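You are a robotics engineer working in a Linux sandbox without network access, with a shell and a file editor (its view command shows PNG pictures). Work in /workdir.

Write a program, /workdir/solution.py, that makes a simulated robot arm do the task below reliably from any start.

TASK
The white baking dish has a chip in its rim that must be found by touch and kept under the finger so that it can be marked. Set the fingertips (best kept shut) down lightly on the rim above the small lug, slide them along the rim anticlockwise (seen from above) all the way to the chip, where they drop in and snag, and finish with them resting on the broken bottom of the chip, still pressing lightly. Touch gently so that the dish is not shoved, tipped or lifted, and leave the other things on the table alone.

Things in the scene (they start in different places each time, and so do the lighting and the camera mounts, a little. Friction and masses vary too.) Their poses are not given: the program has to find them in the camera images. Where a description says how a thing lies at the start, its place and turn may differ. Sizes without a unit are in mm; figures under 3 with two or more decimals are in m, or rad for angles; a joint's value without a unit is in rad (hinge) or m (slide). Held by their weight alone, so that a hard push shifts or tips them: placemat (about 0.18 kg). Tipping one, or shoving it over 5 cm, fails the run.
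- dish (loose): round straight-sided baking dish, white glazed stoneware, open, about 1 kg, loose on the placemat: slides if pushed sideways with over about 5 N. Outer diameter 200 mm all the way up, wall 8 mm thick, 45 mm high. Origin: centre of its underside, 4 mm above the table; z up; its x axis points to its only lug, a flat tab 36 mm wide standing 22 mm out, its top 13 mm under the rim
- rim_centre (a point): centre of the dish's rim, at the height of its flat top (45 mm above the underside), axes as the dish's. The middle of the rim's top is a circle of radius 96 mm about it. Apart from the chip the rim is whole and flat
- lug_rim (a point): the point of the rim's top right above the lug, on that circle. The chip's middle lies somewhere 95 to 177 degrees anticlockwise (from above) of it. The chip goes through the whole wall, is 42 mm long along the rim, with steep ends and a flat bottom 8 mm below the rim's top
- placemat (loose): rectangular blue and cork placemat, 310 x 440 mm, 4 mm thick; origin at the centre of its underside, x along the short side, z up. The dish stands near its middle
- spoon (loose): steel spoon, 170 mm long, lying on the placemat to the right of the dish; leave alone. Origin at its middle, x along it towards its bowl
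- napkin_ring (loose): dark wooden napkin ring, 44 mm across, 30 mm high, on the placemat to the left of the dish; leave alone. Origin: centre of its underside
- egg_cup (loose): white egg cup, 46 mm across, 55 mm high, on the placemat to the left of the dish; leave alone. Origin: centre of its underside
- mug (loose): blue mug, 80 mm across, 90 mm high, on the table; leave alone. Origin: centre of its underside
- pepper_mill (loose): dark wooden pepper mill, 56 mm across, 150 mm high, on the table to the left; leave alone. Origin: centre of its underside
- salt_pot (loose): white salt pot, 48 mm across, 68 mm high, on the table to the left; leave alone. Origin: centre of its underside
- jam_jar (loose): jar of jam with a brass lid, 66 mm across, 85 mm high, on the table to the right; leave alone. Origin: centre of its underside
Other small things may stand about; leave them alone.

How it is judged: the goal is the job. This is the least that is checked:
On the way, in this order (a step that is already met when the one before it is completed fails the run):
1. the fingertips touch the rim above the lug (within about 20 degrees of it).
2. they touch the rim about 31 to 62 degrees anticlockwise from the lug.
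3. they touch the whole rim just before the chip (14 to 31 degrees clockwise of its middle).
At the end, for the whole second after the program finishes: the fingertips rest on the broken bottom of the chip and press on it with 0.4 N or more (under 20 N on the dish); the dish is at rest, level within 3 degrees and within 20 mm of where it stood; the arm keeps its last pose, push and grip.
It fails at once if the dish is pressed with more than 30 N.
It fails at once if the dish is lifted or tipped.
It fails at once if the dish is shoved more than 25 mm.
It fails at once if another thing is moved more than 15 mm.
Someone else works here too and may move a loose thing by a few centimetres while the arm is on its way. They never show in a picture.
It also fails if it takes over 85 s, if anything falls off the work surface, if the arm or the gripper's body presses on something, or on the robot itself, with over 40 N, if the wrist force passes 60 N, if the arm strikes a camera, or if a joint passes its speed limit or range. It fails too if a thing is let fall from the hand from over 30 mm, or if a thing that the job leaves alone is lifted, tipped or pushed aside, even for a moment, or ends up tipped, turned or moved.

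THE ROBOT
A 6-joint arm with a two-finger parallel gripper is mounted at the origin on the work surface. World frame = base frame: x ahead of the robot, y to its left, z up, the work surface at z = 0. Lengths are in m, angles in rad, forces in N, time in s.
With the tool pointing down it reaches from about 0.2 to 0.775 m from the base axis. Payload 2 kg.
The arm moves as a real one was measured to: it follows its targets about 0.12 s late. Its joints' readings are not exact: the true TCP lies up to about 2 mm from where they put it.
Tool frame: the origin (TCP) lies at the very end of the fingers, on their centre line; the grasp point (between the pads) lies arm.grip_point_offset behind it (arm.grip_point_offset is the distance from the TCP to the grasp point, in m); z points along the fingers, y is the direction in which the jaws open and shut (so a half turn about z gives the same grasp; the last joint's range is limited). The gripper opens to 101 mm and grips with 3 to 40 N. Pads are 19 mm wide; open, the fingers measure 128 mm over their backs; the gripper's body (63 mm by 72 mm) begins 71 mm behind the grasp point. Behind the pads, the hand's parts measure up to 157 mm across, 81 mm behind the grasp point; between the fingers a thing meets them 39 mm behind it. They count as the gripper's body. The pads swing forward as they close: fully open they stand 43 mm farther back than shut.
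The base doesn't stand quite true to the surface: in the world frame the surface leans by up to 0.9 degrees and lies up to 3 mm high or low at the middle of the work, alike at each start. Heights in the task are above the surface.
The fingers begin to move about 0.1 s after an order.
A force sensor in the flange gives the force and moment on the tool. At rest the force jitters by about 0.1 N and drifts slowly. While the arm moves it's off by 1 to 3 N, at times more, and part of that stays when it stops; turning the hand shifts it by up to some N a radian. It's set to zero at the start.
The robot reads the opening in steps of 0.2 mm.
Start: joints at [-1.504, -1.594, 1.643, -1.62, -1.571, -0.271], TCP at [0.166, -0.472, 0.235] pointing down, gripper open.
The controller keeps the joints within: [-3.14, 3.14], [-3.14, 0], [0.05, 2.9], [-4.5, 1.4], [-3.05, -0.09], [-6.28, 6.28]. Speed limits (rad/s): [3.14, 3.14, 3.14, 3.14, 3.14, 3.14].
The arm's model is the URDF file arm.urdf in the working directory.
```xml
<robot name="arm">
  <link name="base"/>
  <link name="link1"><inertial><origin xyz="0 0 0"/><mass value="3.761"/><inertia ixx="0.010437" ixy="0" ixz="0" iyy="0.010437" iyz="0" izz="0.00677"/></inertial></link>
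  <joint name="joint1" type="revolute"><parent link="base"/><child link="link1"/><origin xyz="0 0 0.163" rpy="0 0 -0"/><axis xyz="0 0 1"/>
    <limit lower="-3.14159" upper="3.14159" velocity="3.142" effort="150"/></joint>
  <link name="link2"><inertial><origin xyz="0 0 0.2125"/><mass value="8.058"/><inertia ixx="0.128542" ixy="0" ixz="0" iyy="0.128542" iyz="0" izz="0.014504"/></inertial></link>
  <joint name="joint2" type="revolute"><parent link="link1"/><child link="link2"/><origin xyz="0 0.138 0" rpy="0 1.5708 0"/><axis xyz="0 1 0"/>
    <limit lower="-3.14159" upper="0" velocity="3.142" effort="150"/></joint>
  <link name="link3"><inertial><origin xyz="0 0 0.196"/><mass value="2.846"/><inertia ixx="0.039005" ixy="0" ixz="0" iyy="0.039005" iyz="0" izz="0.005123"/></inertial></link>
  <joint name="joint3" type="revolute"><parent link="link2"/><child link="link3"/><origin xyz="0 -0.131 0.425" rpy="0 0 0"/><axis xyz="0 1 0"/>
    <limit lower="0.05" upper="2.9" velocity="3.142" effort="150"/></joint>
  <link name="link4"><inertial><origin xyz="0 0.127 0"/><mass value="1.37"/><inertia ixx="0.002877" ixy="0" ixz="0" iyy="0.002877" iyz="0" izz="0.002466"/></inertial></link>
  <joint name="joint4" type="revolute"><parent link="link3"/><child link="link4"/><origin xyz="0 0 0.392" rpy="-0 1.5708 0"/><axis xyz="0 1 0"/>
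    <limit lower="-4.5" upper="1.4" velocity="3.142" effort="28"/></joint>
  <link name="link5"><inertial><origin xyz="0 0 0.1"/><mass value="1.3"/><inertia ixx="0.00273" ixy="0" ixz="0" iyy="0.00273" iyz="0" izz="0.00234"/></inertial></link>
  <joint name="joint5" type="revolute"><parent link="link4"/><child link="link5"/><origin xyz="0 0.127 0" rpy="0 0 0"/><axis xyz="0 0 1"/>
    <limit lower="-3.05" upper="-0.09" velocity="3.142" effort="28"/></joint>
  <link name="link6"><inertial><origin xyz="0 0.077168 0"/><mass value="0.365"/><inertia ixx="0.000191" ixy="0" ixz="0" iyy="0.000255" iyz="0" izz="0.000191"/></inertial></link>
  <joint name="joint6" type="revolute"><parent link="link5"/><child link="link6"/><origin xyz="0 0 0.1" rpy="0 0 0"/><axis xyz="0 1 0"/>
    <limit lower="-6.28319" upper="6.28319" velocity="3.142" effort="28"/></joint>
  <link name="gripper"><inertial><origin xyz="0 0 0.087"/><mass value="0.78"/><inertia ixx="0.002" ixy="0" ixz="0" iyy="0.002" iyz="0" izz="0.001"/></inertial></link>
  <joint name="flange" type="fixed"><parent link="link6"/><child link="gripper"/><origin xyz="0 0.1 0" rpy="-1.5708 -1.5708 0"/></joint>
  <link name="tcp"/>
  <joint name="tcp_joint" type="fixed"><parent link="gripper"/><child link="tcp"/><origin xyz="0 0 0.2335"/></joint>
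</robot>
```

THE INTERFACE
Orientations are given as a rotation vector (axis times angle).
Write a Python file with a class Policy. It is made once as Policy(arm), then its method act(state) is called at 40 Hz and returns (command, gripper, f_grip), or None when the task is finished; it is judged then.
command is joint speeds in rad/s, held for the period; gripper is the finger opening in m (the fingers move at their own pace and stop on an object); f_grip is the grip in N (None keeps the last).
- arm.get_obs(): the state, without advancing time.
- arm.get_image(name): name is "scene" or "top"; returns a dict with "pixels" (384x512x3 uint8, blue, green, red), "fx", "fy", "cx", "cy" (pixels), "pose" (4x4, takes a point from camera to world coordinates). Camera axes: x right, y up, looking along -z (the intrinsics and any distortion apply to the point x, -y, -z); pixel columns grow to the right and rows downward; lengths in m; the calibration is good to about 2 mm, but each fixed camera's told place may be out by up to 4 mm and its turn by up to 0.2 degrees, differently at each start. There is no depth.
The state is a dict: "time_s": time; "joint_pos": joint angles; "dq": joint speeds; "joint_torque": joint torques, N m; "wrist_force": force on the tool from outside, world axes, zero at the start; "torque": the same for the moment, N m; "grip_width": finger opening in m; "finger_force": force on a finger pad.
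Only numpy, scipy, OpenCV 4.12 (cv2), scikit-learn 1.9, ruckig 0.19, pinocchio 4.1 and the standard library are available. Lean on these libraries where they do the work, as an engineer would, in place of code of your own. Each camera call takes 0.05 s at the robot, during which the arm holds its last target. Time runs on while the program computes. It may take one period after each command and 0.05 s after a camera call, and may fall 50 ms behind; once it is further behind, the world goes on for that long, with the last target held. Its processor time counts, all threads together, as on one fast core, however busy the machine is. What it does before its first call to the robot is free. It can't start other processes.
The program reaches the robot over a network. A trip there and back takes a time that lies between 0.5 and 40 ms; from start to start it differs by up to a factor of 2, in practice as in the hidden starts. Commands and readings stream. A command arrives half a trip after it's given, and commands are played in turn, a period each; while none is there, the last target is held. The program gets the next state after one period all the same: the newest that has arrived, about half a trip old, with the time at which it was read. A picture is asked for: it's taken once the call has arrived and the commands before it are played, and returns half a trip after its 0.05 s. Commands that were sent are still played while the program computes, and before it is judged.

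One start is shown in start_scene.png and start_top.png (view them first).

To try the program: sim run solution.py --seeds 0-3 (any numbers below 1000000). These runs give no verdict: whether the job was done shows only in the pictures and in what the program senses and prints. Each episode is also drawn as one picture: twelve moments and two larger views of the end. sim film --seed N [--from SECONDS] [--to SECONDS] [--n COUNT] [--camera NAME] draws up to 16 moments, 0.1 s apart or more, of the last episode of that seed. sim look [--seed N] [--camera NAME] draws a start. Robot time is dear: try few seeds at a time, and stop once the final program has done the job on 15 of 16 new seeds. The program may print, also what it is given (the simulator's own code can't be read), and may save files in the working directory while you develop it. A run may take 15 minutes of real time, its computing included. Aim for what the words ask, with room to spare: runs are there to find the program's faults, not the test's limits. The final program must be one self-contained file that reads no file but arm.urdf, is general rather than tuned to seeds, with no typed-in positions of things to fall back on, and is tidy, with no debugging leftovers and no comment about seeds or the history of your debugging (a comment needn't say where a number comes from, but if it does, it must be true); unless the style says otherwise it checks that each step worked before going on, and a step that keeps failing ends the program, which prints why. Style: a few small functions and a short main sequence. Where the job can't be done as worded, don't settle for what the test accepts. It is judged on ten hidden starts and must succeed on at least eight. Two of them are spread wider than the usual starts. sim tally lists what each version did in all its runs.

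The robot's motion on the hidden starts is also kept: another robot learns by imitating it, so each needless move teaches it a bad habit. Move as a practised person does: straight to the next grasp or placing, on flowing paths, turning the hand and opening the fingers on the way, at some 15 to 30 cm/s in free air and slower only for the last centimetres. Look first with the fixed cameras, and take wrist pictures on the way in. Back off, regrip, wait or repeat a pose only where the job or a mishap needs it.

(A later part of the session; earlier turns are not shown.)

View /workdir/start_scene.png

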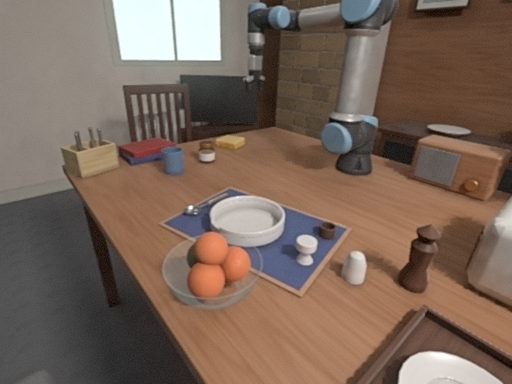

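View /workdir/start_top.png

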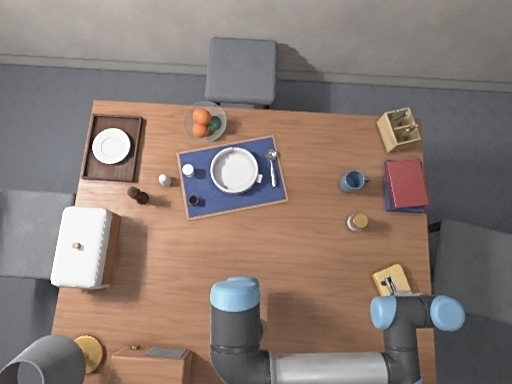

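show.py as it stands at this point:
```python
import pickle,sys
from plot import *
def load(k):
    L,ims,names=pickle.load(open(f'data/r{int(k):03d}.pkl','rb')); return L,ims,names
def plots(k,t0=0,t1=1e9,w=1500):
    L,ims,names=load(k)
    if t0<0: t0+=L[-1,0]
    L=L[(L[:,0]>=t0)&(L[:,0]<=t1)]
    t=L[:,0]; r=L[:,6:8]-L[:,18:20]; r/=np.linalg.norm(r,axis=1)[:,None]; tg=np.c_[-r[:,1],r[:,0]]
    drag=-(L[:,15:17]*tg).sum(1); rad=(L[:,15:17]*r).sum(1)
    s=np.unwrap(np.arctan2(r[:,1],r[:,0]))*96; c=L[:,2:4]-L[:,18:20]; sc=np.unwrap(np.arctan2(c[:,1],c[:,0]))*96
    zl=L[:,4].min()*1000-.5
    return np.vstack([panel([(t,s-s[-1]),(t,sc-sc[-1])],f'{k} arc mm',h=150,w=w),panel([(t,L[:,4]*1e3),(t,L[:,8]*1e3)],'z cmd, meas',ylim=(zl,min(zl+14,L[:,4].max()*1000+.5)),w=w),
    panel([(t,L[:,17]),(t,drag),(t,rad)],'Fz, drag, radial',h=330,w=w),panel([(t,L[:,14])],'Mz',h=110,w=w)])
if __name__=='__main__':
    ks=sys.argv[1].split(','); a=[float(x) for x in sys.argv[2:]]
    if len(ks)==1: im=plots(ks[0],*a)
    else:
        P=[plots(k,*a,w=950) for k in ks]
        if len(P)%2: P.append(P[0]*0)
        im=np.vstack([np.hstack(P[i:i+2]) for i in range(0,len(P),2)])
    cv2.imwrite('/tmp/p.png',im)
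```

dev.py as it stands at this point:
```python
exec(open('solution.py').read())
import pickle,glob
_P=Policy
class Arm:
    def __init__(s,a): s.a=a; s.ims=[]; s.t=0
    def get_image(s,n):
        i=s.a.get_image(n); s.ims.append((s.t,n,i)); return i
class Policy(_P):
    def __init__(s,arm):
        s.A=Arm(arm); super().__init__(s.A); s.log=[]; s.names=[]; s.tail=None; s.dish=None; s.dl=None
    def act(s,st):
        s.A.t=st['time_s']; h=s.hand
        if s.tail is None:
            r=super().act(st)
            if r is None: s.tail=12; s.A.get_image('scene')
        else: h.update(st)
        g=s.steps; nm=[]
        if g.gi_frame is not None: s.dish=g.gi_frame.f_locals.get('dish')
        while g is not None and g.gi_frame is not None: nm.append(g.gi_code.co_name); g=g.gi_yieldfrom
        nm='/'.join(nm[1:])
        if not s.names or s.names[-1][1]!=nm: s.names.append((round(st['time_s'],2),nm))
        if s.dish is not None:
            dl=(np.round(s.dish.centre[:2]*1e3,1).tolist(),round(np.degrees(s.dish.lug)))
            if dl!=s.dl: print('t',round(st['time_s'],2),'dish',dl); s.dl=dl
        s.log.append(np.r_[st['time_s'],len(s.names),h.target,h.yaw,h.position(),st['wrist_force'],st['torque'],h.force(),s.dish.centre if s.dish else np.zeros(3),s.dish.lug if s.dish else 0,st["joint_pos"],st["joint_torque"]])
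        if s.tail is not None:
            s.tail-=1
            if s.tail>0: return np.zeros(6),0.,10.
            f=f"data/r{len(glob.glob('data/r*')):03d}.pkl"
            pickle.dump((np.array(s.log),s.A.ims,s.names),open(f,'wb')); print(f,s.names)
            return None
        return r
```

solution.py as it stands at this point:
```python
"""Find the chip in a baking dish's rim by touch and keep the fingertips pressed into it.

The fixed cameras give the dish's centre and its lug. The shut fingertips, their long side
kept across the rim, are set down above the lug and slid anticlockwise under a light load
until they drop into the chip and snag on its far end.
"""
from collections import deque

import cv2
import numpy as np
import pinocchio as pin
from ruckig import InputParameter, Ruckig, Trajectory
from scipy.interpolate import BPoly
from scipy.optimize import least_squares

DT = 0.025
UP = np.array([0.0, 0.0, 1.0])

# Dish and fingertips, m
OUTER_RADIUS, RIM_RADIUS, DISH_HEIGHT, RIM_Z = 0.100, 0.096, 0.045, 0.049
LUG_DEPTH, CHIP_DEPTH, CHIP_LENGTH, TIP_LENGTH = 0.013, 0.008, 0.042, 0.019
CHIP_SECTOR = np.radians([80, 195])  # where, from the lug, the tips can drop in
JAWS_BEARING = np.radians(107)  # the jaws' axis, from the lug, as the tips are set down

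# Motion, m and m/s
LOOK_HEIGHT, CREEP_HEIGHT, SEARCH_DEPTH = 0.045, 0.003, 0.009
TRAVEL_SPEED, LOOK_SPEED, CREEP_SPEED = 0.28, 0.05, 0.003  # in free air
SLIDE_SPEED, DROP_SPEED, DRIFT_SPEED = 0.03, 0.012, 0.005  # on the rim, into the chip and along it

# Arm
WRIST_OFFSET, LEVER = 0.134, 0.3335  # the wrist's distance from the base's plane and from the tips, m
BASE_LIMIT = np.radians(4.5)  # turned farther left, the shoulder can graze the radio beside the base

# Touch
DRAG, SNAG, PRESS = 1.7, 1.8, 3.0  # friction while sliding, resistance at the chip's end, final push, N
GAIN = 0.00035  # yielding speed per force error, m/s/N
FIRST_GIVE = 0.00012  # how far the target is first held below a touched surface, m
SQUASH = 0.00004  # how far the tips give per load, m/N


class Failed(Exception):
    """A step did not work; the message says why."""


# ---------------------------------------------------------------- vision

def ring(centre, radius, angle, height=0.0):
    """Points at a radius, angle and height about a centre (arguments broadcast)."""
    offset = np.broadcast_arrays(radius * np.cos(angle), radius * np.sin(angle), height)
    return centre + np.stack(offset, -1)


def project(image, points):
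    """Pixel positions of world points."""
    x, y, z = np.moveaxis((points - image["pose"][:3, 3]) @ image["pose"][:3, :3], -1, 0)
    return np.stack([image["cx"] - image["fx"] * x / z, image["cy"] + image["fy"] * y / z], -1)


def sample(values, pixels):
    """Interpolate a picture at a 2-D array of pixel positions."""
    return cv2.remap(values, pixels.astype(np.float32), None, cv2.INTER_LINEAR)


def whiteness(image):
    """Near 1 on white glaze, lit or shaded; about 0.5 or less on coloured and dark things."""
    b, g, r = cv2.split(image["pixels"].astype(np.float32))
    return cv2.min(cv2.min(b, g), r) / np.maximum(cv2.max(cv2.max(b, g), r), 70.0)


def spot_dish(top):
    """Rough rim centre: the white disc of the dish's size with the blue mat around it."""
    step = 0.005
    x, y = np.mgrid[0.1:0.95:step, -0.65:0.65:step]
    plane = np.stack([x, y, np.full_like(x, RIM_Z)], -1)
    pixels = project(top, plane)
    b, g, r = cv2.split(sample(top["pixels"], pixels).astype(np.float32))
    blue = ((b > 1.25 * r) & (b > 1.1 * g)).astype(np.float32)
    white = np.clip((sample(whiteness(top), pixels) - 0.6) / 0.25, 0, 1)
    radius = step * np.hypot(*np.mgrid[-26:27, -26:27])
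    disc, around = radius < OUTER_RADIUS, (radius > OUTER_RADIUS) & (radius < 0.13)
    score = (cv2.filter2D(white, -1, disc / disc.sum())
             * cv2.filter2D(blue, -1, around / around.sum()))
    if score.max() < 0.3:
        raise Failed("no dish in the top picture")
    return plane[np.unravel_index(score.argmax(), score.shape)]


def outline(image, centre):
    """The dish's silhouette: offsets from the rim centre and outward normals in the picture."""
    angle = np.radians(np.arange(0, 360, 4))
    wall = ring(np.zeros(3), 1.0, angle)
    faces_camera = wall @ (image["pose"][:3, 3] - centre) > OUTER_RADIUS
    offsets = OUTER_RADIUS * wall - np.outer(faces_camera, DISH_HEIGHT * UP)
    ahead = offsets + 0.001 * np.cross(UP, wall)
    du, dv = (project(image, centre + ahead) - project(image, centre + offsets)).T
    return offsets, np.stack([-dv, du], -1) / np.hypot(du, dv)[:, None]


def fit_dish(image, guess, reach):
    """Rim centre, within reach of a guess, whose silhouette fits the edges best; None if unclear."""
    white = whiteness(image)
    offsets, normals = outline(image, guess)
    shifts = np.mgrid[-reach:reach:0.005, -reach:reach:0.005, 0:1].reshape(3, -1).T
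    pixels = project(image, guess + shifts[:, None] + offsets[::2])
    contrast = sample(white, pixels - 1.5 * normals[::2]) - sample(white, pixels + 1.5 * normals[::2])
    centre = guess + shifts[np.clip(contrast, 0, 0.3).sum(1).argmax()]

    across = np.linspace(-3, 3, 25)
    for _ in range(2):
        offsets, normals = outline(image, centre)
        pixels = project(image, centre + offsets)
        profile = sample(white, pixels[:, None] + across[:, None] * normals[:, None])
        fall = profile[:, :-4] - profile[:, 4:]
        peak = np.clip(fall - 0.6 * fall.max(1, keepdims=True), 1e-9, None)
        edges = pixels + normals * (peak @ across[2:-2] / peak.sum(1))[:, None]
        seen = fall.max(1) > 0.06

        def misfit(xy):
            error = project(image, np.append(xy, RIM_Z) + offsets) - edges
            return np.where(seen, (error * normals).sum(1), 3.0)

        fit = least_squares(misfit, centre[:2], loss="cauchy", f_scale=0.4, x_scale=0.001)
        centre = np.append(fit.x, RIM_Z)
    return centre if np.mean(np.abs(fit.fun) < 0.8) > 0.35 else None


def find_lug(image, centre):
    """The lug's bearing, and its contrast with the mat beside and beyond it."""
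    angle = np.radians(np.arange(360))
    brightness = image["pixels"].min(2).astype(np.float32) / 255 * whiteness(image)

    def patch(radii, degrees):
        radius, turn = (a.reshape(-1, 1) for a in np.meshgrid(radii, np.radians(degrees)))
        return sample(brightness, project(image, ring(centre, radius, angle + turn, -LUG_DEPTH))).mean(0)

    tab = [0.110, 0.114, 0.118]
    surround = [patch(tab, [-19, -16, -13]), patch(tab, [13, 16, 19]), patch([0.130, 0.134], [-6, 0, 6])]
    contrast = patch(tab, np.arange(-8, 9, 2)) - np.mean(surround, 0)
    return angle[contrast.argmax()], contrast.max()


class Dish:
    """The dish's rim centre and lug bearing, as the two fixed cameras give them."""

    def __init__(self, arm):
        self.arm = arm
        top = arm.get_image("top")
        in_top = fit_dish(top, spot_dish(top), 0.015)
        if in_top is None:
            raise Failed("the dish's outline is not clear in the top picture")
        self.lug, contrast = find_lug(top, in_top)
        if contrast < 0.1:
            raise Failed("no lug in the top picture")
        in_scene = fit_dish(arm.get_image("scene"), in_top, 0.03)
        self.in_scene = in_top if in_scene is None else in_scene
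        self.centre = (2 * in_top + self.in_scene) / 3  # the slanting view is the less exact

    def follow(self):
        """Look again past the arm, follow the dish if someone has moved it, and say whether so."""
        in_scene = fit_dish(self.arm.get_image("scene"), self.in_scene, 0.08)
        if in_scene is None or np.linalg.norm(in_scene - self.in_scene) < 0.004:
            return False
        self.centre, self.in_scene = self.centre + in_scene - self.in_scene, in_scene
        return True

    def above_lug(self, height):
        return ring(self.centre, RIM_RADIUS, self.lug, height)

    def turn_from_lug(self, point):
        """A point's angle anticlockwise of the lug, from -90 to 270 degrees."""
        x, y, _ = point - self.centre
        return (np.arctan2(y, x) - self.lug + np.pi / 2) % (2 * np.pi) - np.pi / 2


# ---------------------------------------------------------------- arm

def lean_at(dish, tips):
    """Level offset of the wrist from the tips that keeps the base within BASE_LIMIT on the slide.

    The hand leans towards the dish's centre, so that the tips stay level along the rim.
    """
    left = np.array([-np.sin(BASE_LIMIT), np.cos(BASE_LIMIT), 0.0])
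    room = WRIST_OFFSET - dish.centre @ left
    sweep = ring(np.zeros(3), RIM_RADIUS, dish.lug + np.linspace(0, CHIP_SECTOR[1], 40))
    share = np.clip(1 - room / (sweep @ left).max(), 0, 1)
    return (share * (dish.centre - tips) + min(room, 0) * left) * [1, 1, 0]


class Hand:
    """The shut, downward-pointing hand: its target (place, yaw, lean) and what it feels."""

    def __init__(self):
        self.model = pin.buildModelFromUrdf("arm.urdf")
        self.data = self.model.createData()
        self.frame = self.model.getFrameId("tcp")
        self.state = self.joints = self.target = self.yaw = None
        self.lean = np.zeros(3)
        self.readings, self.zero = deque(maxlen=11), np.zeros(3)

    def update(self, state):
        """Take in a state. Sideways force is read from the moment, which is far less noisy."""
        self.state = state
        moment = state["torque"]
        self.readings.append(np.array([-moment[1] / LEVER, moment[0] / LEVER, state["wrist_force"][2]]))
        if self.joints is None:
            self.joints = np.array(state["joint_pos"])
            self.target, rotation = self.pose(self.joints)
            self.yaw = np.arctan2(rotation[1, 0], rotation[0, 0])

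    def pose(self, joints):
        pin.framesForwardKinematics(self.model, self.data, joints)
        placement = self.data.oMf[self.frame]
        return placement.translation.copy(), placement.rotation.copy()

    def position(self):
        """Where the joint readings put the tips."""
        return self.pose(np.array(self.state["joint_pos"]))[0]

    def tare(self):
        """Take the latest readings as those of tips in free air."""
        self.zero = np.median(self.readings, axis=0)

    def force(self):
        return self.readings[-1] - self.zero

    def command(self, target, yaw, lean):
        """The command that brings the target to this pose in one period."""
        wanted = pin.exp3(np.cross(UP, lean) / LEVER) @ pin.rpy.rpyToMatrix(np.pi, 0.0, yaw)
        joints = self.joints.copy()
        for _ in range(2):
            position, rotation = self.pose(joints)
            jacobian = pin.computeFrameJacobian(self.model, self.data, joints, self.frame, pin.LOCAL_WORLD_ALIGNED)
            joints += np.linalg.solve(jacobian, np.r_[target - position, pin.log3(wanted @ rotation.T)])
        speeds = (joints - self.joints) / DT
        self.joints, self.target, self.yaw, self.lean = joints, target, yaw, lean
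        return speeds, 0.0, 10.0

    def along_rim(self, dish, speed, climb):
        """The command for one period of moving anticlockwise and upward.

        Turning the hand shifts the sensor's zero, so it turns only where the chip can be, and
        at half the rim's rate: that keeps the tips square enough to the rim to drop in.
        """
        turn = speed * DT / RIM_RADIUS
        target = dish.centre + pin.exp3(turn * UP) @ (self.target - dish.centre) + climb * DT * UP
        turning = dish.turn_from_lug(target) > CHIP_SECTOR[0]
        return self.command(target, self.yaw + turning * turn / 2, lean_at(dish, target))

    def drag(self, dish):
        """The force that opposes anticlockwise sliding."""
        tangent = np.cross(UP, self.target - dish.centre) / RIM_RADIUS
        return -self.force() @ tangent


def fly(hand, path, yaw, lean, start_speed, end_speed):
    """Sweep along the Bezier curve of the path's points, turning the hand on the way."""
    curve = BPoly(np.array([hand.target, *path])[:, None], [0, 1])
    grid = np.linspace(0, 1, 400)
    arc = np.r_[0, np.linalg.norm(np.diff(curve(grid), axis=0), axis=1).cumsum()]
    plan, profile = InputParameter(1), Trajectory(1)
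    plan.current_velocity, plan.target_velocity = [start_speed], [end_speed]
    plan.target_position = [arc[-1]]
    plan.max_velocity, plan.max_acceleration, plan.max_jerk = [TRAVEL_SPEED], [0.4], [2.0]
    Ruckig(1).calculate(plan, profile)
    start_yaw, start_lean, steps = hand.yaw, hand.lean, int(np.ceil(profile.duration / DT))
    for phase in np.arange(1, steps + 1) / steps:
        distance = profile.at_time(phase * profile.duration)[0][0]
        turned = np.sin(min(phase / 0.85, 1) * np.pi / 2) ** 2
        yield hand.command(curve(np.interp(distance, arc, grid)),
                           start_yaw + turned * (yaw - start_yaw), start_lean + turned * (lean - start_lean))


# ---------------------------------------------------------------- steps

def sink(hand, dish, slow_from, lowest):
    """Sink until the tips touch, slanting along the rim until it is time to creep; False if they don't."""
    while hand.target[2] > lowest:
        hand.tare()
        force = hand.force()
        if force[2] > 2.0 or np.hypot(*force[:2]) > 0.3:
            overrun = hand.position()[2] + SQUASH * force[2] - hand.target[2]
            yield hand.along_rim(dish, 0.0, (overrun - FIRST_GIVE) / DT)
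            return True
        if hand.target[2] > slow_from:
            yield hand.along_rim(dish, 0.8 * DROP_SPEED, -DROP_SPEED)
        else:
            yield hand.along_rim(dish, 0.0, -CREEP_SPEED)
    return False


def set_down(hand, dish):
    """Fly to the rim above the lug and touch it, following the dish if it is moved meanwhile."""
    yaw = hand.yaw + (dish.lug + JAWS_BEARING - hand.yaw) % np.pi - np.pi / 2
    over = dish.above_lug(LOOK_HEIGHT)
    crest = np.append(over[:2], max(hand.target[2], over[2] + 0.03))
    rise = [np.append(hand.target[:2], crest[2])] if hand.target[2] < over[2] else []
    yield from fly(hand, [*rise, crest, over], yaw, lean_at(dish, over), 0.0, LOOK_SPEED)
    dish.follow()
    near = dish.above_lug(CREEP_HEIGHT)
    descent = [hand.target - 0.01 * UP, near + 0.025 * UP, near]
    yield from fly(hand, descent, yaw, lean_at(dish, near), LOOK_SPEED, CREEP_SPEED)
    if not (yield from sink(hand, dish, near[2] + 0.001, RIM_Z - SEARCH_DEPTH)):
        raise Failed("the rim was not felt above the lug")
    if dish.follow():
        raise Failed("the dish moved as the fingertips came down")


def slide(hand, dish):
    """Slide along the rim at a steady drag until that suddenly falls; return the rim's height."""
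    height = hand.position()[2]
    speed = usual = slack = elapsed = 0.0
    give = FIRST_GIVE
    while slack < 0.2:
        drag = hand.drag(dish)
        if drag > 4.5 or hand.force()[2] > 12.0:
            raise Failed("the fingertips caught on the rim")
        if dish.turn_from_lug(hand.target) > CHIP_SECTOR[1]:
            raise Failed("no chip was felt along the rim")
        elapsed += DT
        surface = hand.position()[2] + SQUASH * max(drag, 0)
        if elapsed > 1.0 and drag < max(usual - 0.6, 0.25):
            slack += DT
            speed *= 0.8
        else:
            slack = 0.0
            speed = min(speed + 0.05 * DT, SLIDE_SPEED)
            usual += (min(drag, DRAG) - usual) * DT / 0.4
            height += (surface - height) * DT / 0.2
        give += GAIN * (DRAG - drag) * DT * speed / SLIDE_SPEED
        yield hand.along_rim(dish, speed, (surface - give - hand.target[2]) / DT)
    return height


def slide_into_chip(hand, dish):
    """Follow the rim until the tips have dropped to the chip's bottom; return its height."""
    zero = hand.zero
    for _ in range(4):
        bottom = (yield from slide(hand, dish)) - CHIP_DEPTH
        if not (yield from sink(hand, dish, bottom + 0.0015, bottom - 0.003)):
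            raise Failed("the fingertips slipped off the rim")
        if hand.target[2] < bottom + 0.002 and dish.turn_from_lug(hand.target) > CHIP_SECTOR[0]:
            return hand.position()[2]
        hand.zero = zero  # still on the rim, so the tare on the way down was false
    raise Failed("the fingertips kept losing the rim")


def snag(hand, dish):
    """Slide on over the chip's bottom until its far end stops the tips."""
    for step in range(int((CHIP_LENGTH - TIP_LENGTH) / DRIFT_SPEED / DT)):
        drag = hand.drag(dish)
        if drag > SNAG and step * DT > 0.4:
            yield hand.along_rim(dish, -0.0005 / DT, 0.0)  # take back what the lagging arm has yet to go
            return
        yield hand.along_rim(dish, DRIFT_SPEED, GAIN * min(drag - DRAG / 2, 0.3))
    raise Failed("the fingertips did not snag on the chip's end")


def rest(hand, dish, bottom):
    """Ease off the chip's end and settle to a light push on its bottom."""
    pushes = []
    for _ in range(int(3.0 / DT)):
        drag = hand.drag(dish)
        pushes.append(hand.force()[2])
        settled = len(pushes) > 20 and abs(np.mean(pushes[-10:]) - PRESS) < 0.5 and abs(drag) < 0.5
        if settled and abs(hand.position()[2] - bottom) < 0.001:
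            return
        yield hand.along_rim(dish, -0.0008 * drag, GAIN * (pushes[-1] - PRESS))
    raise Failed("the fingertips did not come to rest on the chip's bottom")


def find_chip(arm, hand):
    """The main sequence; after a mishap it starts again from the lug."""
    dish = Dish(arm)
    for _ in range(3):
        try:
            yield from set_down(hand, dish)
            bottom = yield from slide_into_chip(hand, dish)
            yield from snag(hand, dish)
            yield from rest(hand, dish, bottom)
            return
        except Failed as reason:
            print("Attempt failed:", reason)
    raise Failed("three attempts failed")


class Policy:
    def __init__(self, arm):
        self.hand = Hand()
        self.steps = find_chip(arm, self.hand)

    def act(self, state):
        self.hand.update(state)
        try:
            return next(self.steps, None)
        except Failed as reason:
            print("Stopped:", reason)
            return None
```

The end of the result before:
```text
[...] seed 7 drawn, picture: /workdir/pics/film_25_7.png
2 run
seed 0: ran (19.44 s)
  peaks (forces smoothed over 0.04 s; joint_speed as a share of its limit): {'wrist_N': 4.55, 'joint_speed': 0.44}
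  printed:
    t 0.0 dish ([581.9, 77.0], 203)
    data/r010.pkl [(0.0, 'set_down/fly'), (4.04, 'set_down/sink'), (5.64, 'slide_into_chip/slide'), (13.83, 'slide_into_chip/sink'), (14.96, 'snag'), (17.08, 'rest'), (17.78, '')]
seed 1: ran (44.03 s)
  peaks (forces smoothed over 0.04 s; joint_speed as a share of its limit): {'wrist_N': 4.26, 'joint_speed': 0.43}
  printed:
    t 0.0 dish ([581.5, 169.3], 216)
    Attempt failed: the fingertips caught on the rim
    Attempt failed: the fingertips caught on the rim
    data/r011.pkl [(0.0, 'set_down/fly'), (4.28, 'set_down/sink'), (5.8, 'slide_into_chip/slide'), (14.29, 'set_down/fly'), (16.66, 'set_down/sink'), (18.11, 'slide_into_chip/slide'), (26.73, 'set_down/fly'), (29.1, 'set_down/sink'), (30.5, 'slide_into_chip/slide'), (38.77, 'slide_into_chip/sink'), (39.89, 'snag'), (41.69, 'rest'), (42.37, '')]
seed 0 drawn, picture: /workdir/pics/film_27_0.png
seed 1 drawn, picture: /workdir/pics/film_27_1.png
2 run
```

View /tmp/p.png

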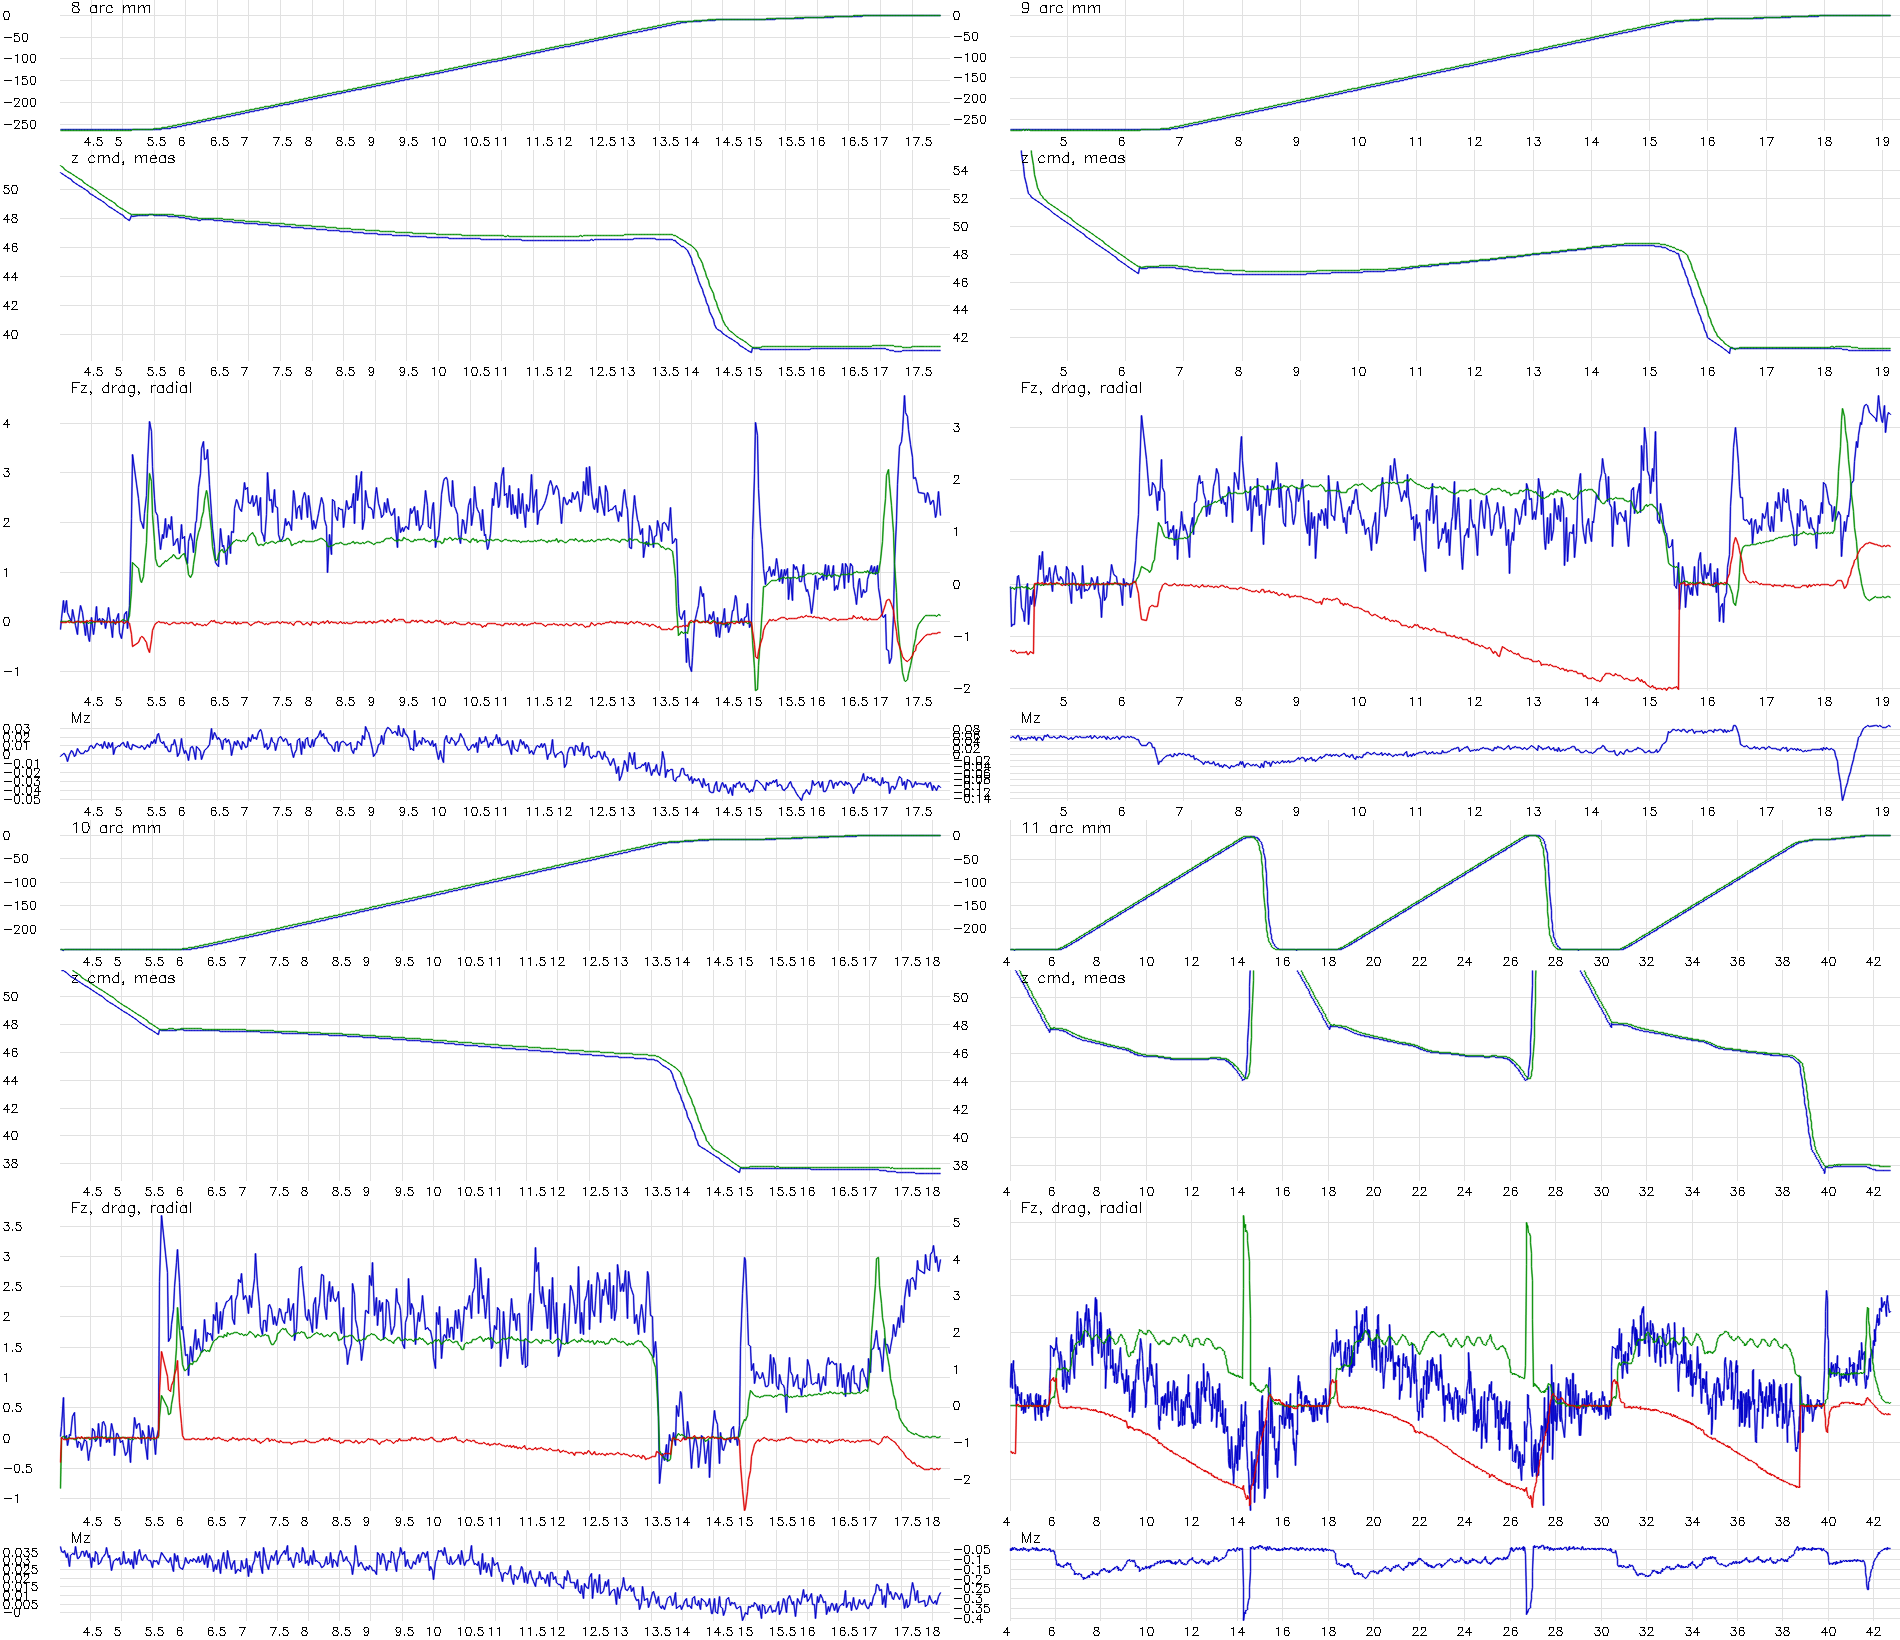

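```bash
cd /workdir; python3 - <<'E'
from solution import *
from show import *
h=Hand(); I=h.model.inertias[6]; print(I.mass,I.lever)
P=[]
for k in (9,11):
    L=load(k)[0]; G=[]
    for q in L[:,22:28]:
        h.pose(q); G.append(np.cross(h.data.oMi[6].rotation@I.lever,[0,0,-9.81*I.mass]))
    G=np.array(G); t=L[:,0]
    P.append(panel([(t,L[:,12]),(t,L[:,13]),(t,G[:,0]),(t,G[:,1])],'M and model',h=300))
    M=L[:,12:14]-G[:,:2]; F=np.c_[-M[:,1],M[:,0]]/LEVER
    r=L[:,6:8]-L[:,18:20]; r/=np.linalg.norm(r,axis=1)[:,None]; tg=np.c_[-r[:,1],r[:,0]]
    P.append(panel([(t,-(F*tg).sum(1)),(t,(F*r).sum(1))],'compensated drag, radial',h=260,ylim=(-1,3)))
cv2.imwrite('/tmp/p.png',np.vstack(P))
E
```

View /tmp/p.png

```text
1.145 [2.17697553e-07 1.51988052e-01 7.99640808e-13]
```

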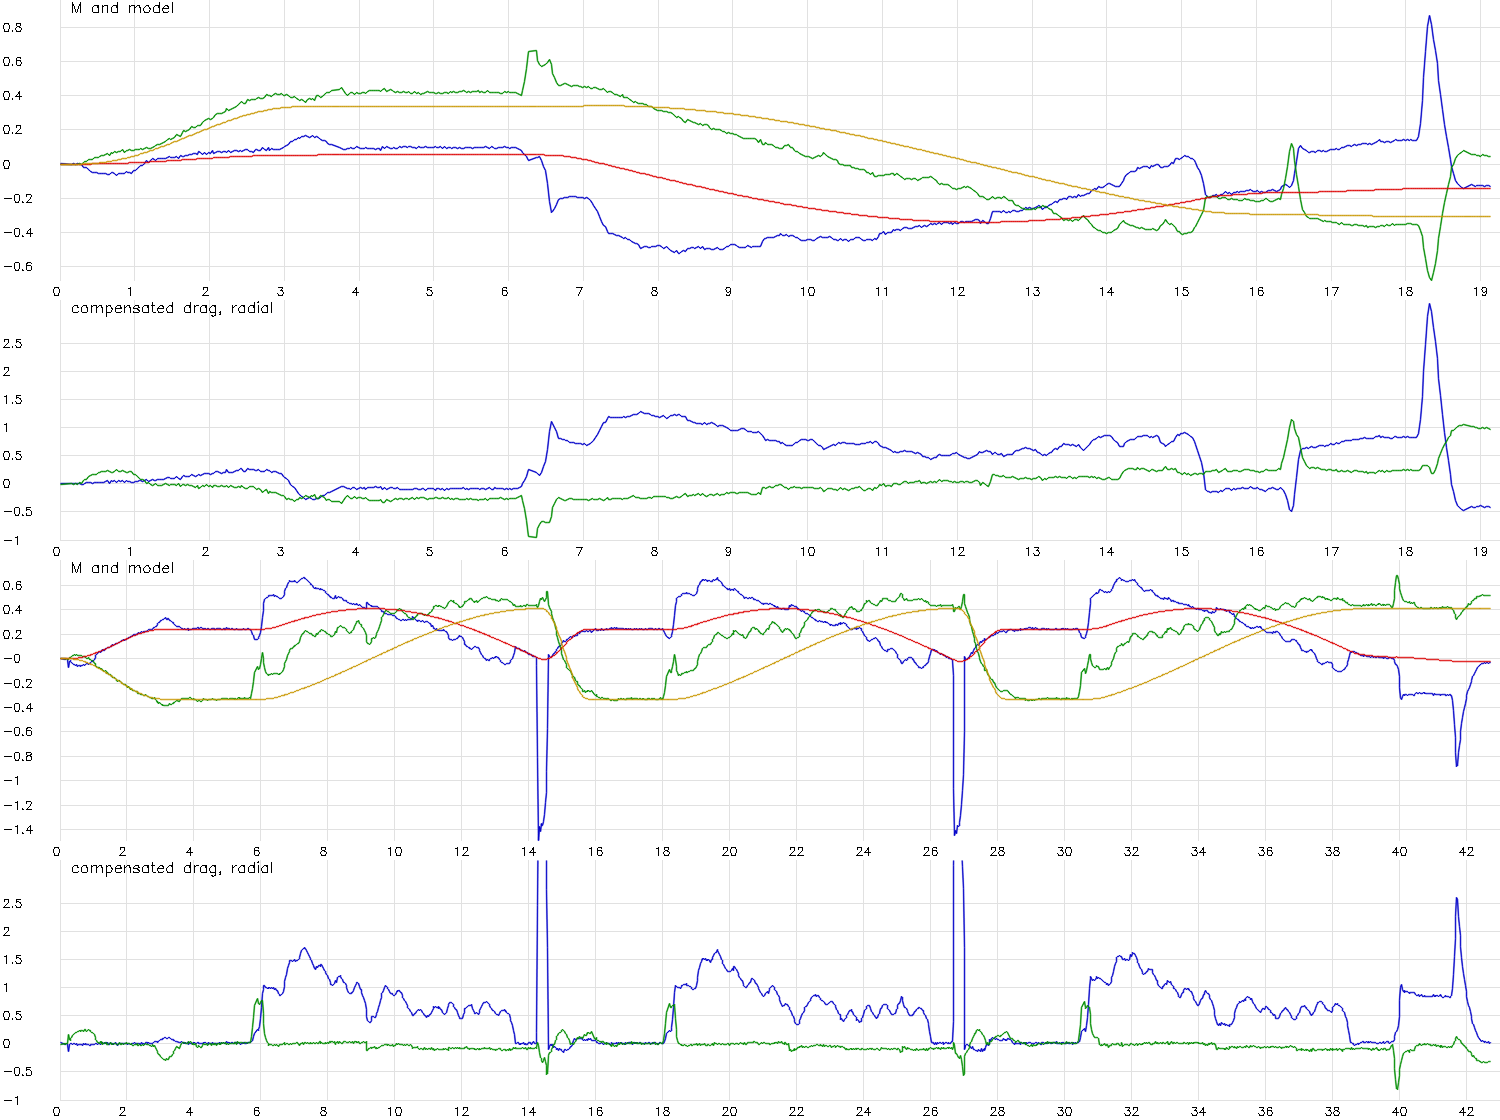

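```bash
cd /workdir; python3 - <<'E'
s=open('solution.py').read()
def rep(a,b):
    global s
    assert a in s,a
    s=s.replace(a,b)
a=s.index('        self.state = state\n'); b=s.index('    def pose(')
s=s[:a]+'''        joints = np.array(state["joint_pos"])
        self.position, rotation = self.pose(joints)
        if self.joints is None:
            self.joints, self.target = joints, self.position
            self.yaw = np.arctan2(rotation[1, 0], rotation[0, 0])
        body = self.model.inertias[6]
        own_weight = np.cross(self.data.oMi[6].rotation @ body.lever, -9.81 * body.mass * UP)
        moment = state["torque"] - own_weight
        self.readings.append(np.array([-moment[1] / LEVER, moment[0] / LEVER, state["wrist_force"][2]]))

'''+s[b:]
a=s.index('    def position(self)'); b=s.index('    def tare(')
s=s[:a]+s[b:]
s=s.replace('hand.position()','hand.position')
rep("self.state = self.joints = self.target = self.yaw = None","self.position = self.joints = self.target = self.yaw = None")
rep('''            print("Attempt failed:", reason)
''','''            print("Attempt failed:", reason)
            yield hand.command(hand.position, hand.yaw, hand.lean)  # stop pushing
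''')
open('solution.py','w').write(s)
E
sed -i 's/h.position()/h.position/' dev.py; sim run dev.py --seeds 1; sim run dev.py --seeds 8-10;  python3 show.py 12,13,14,15 4
```

View /tmp/p.png

```text
seed 1: ran (19.4 s)
  peaks (forces smoothed over 0.04 s; joint_speed as a share of its limit): {'wrist_N': 3.71, 'joint_speed': 0.43}
  printed:
    t 0.0 dish ([581.5, 169.3], 216)
    data/r012.pkl [(0.0, 'set_down/fly'), (4.28, 'set_down/sink'), (5.8, 'slide_into_chip/slide'), (13.77, 'slide_into_chip/sink'), (14.79, 'snag'), (16.99, 'rest'), (17.74, '')]
seed 1 drawn, picture: /workdir/pics/film_28_1.png
1 run
seed 8: ran (18.12 s, 0.06 s of it while the program computed)
  peaks (forces smoothed over 0.04 s; joint_speed as a share of its limit): {'wrist_N': 3.68, 'joint_speed': 0.24}
  printed:
    t 0.0 dish ([551.2, 159.6], 80)
    data/r015.pkl [(0.0, 'set_down/fly'), (4.83, 'set_down/sink'), (6.71, 'slide_into_chip/slide'), (12.84, 'slide_into_chip/sink'), (13.79, 'snag'), (15.84, 'rest'), (16.44, '')]
seed 9: ran (16.72 s)
  peaks (forces smoothed over 0.04 s; joint_speed as a share of its limit): {'wrist_N': 5.54, 'joint_speed': 0.27}
  printed:
    t 0.0 dish ([510.8, 96.9], 177)
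    data/r013.pkl [(0.0, 'set_down/fly'), (4.09, 'set_down/sink'), (5.44, 'slide_into_chip/slide'), (11.06, 'slide_into_chip/sink'), (12.23, 'snag'), (14.38, 'rest'), (15.06, '')]
seed 10: ran (18.44 s)
  peaks (forces smoothed over 0.04 s; joint_speed as a share of its limit): {'wrist_N': 5.43, 'joint_speed': 0.19}
  printed:
    t 0.0 dish ([504.5, -150.9], 338)
    data/r014.pkl [(0.0, 'set_down/fly'), (3.75, 'set_down/sink'), (5.42, 'slide_into_chip/slide'), (13.03, 'slide_into_chip/sink'), (13.96, 'snag'), (16.16, 'rest'), (16.76, '')]
seed 8 drawn, picture: /workdir/pics/film_31_8.png
seed 9 drawn, picture: /workdir/pics/film_31_9.png
seed 10 drawn, picture: /workdir/pics/film_31_10.png
3 run
```

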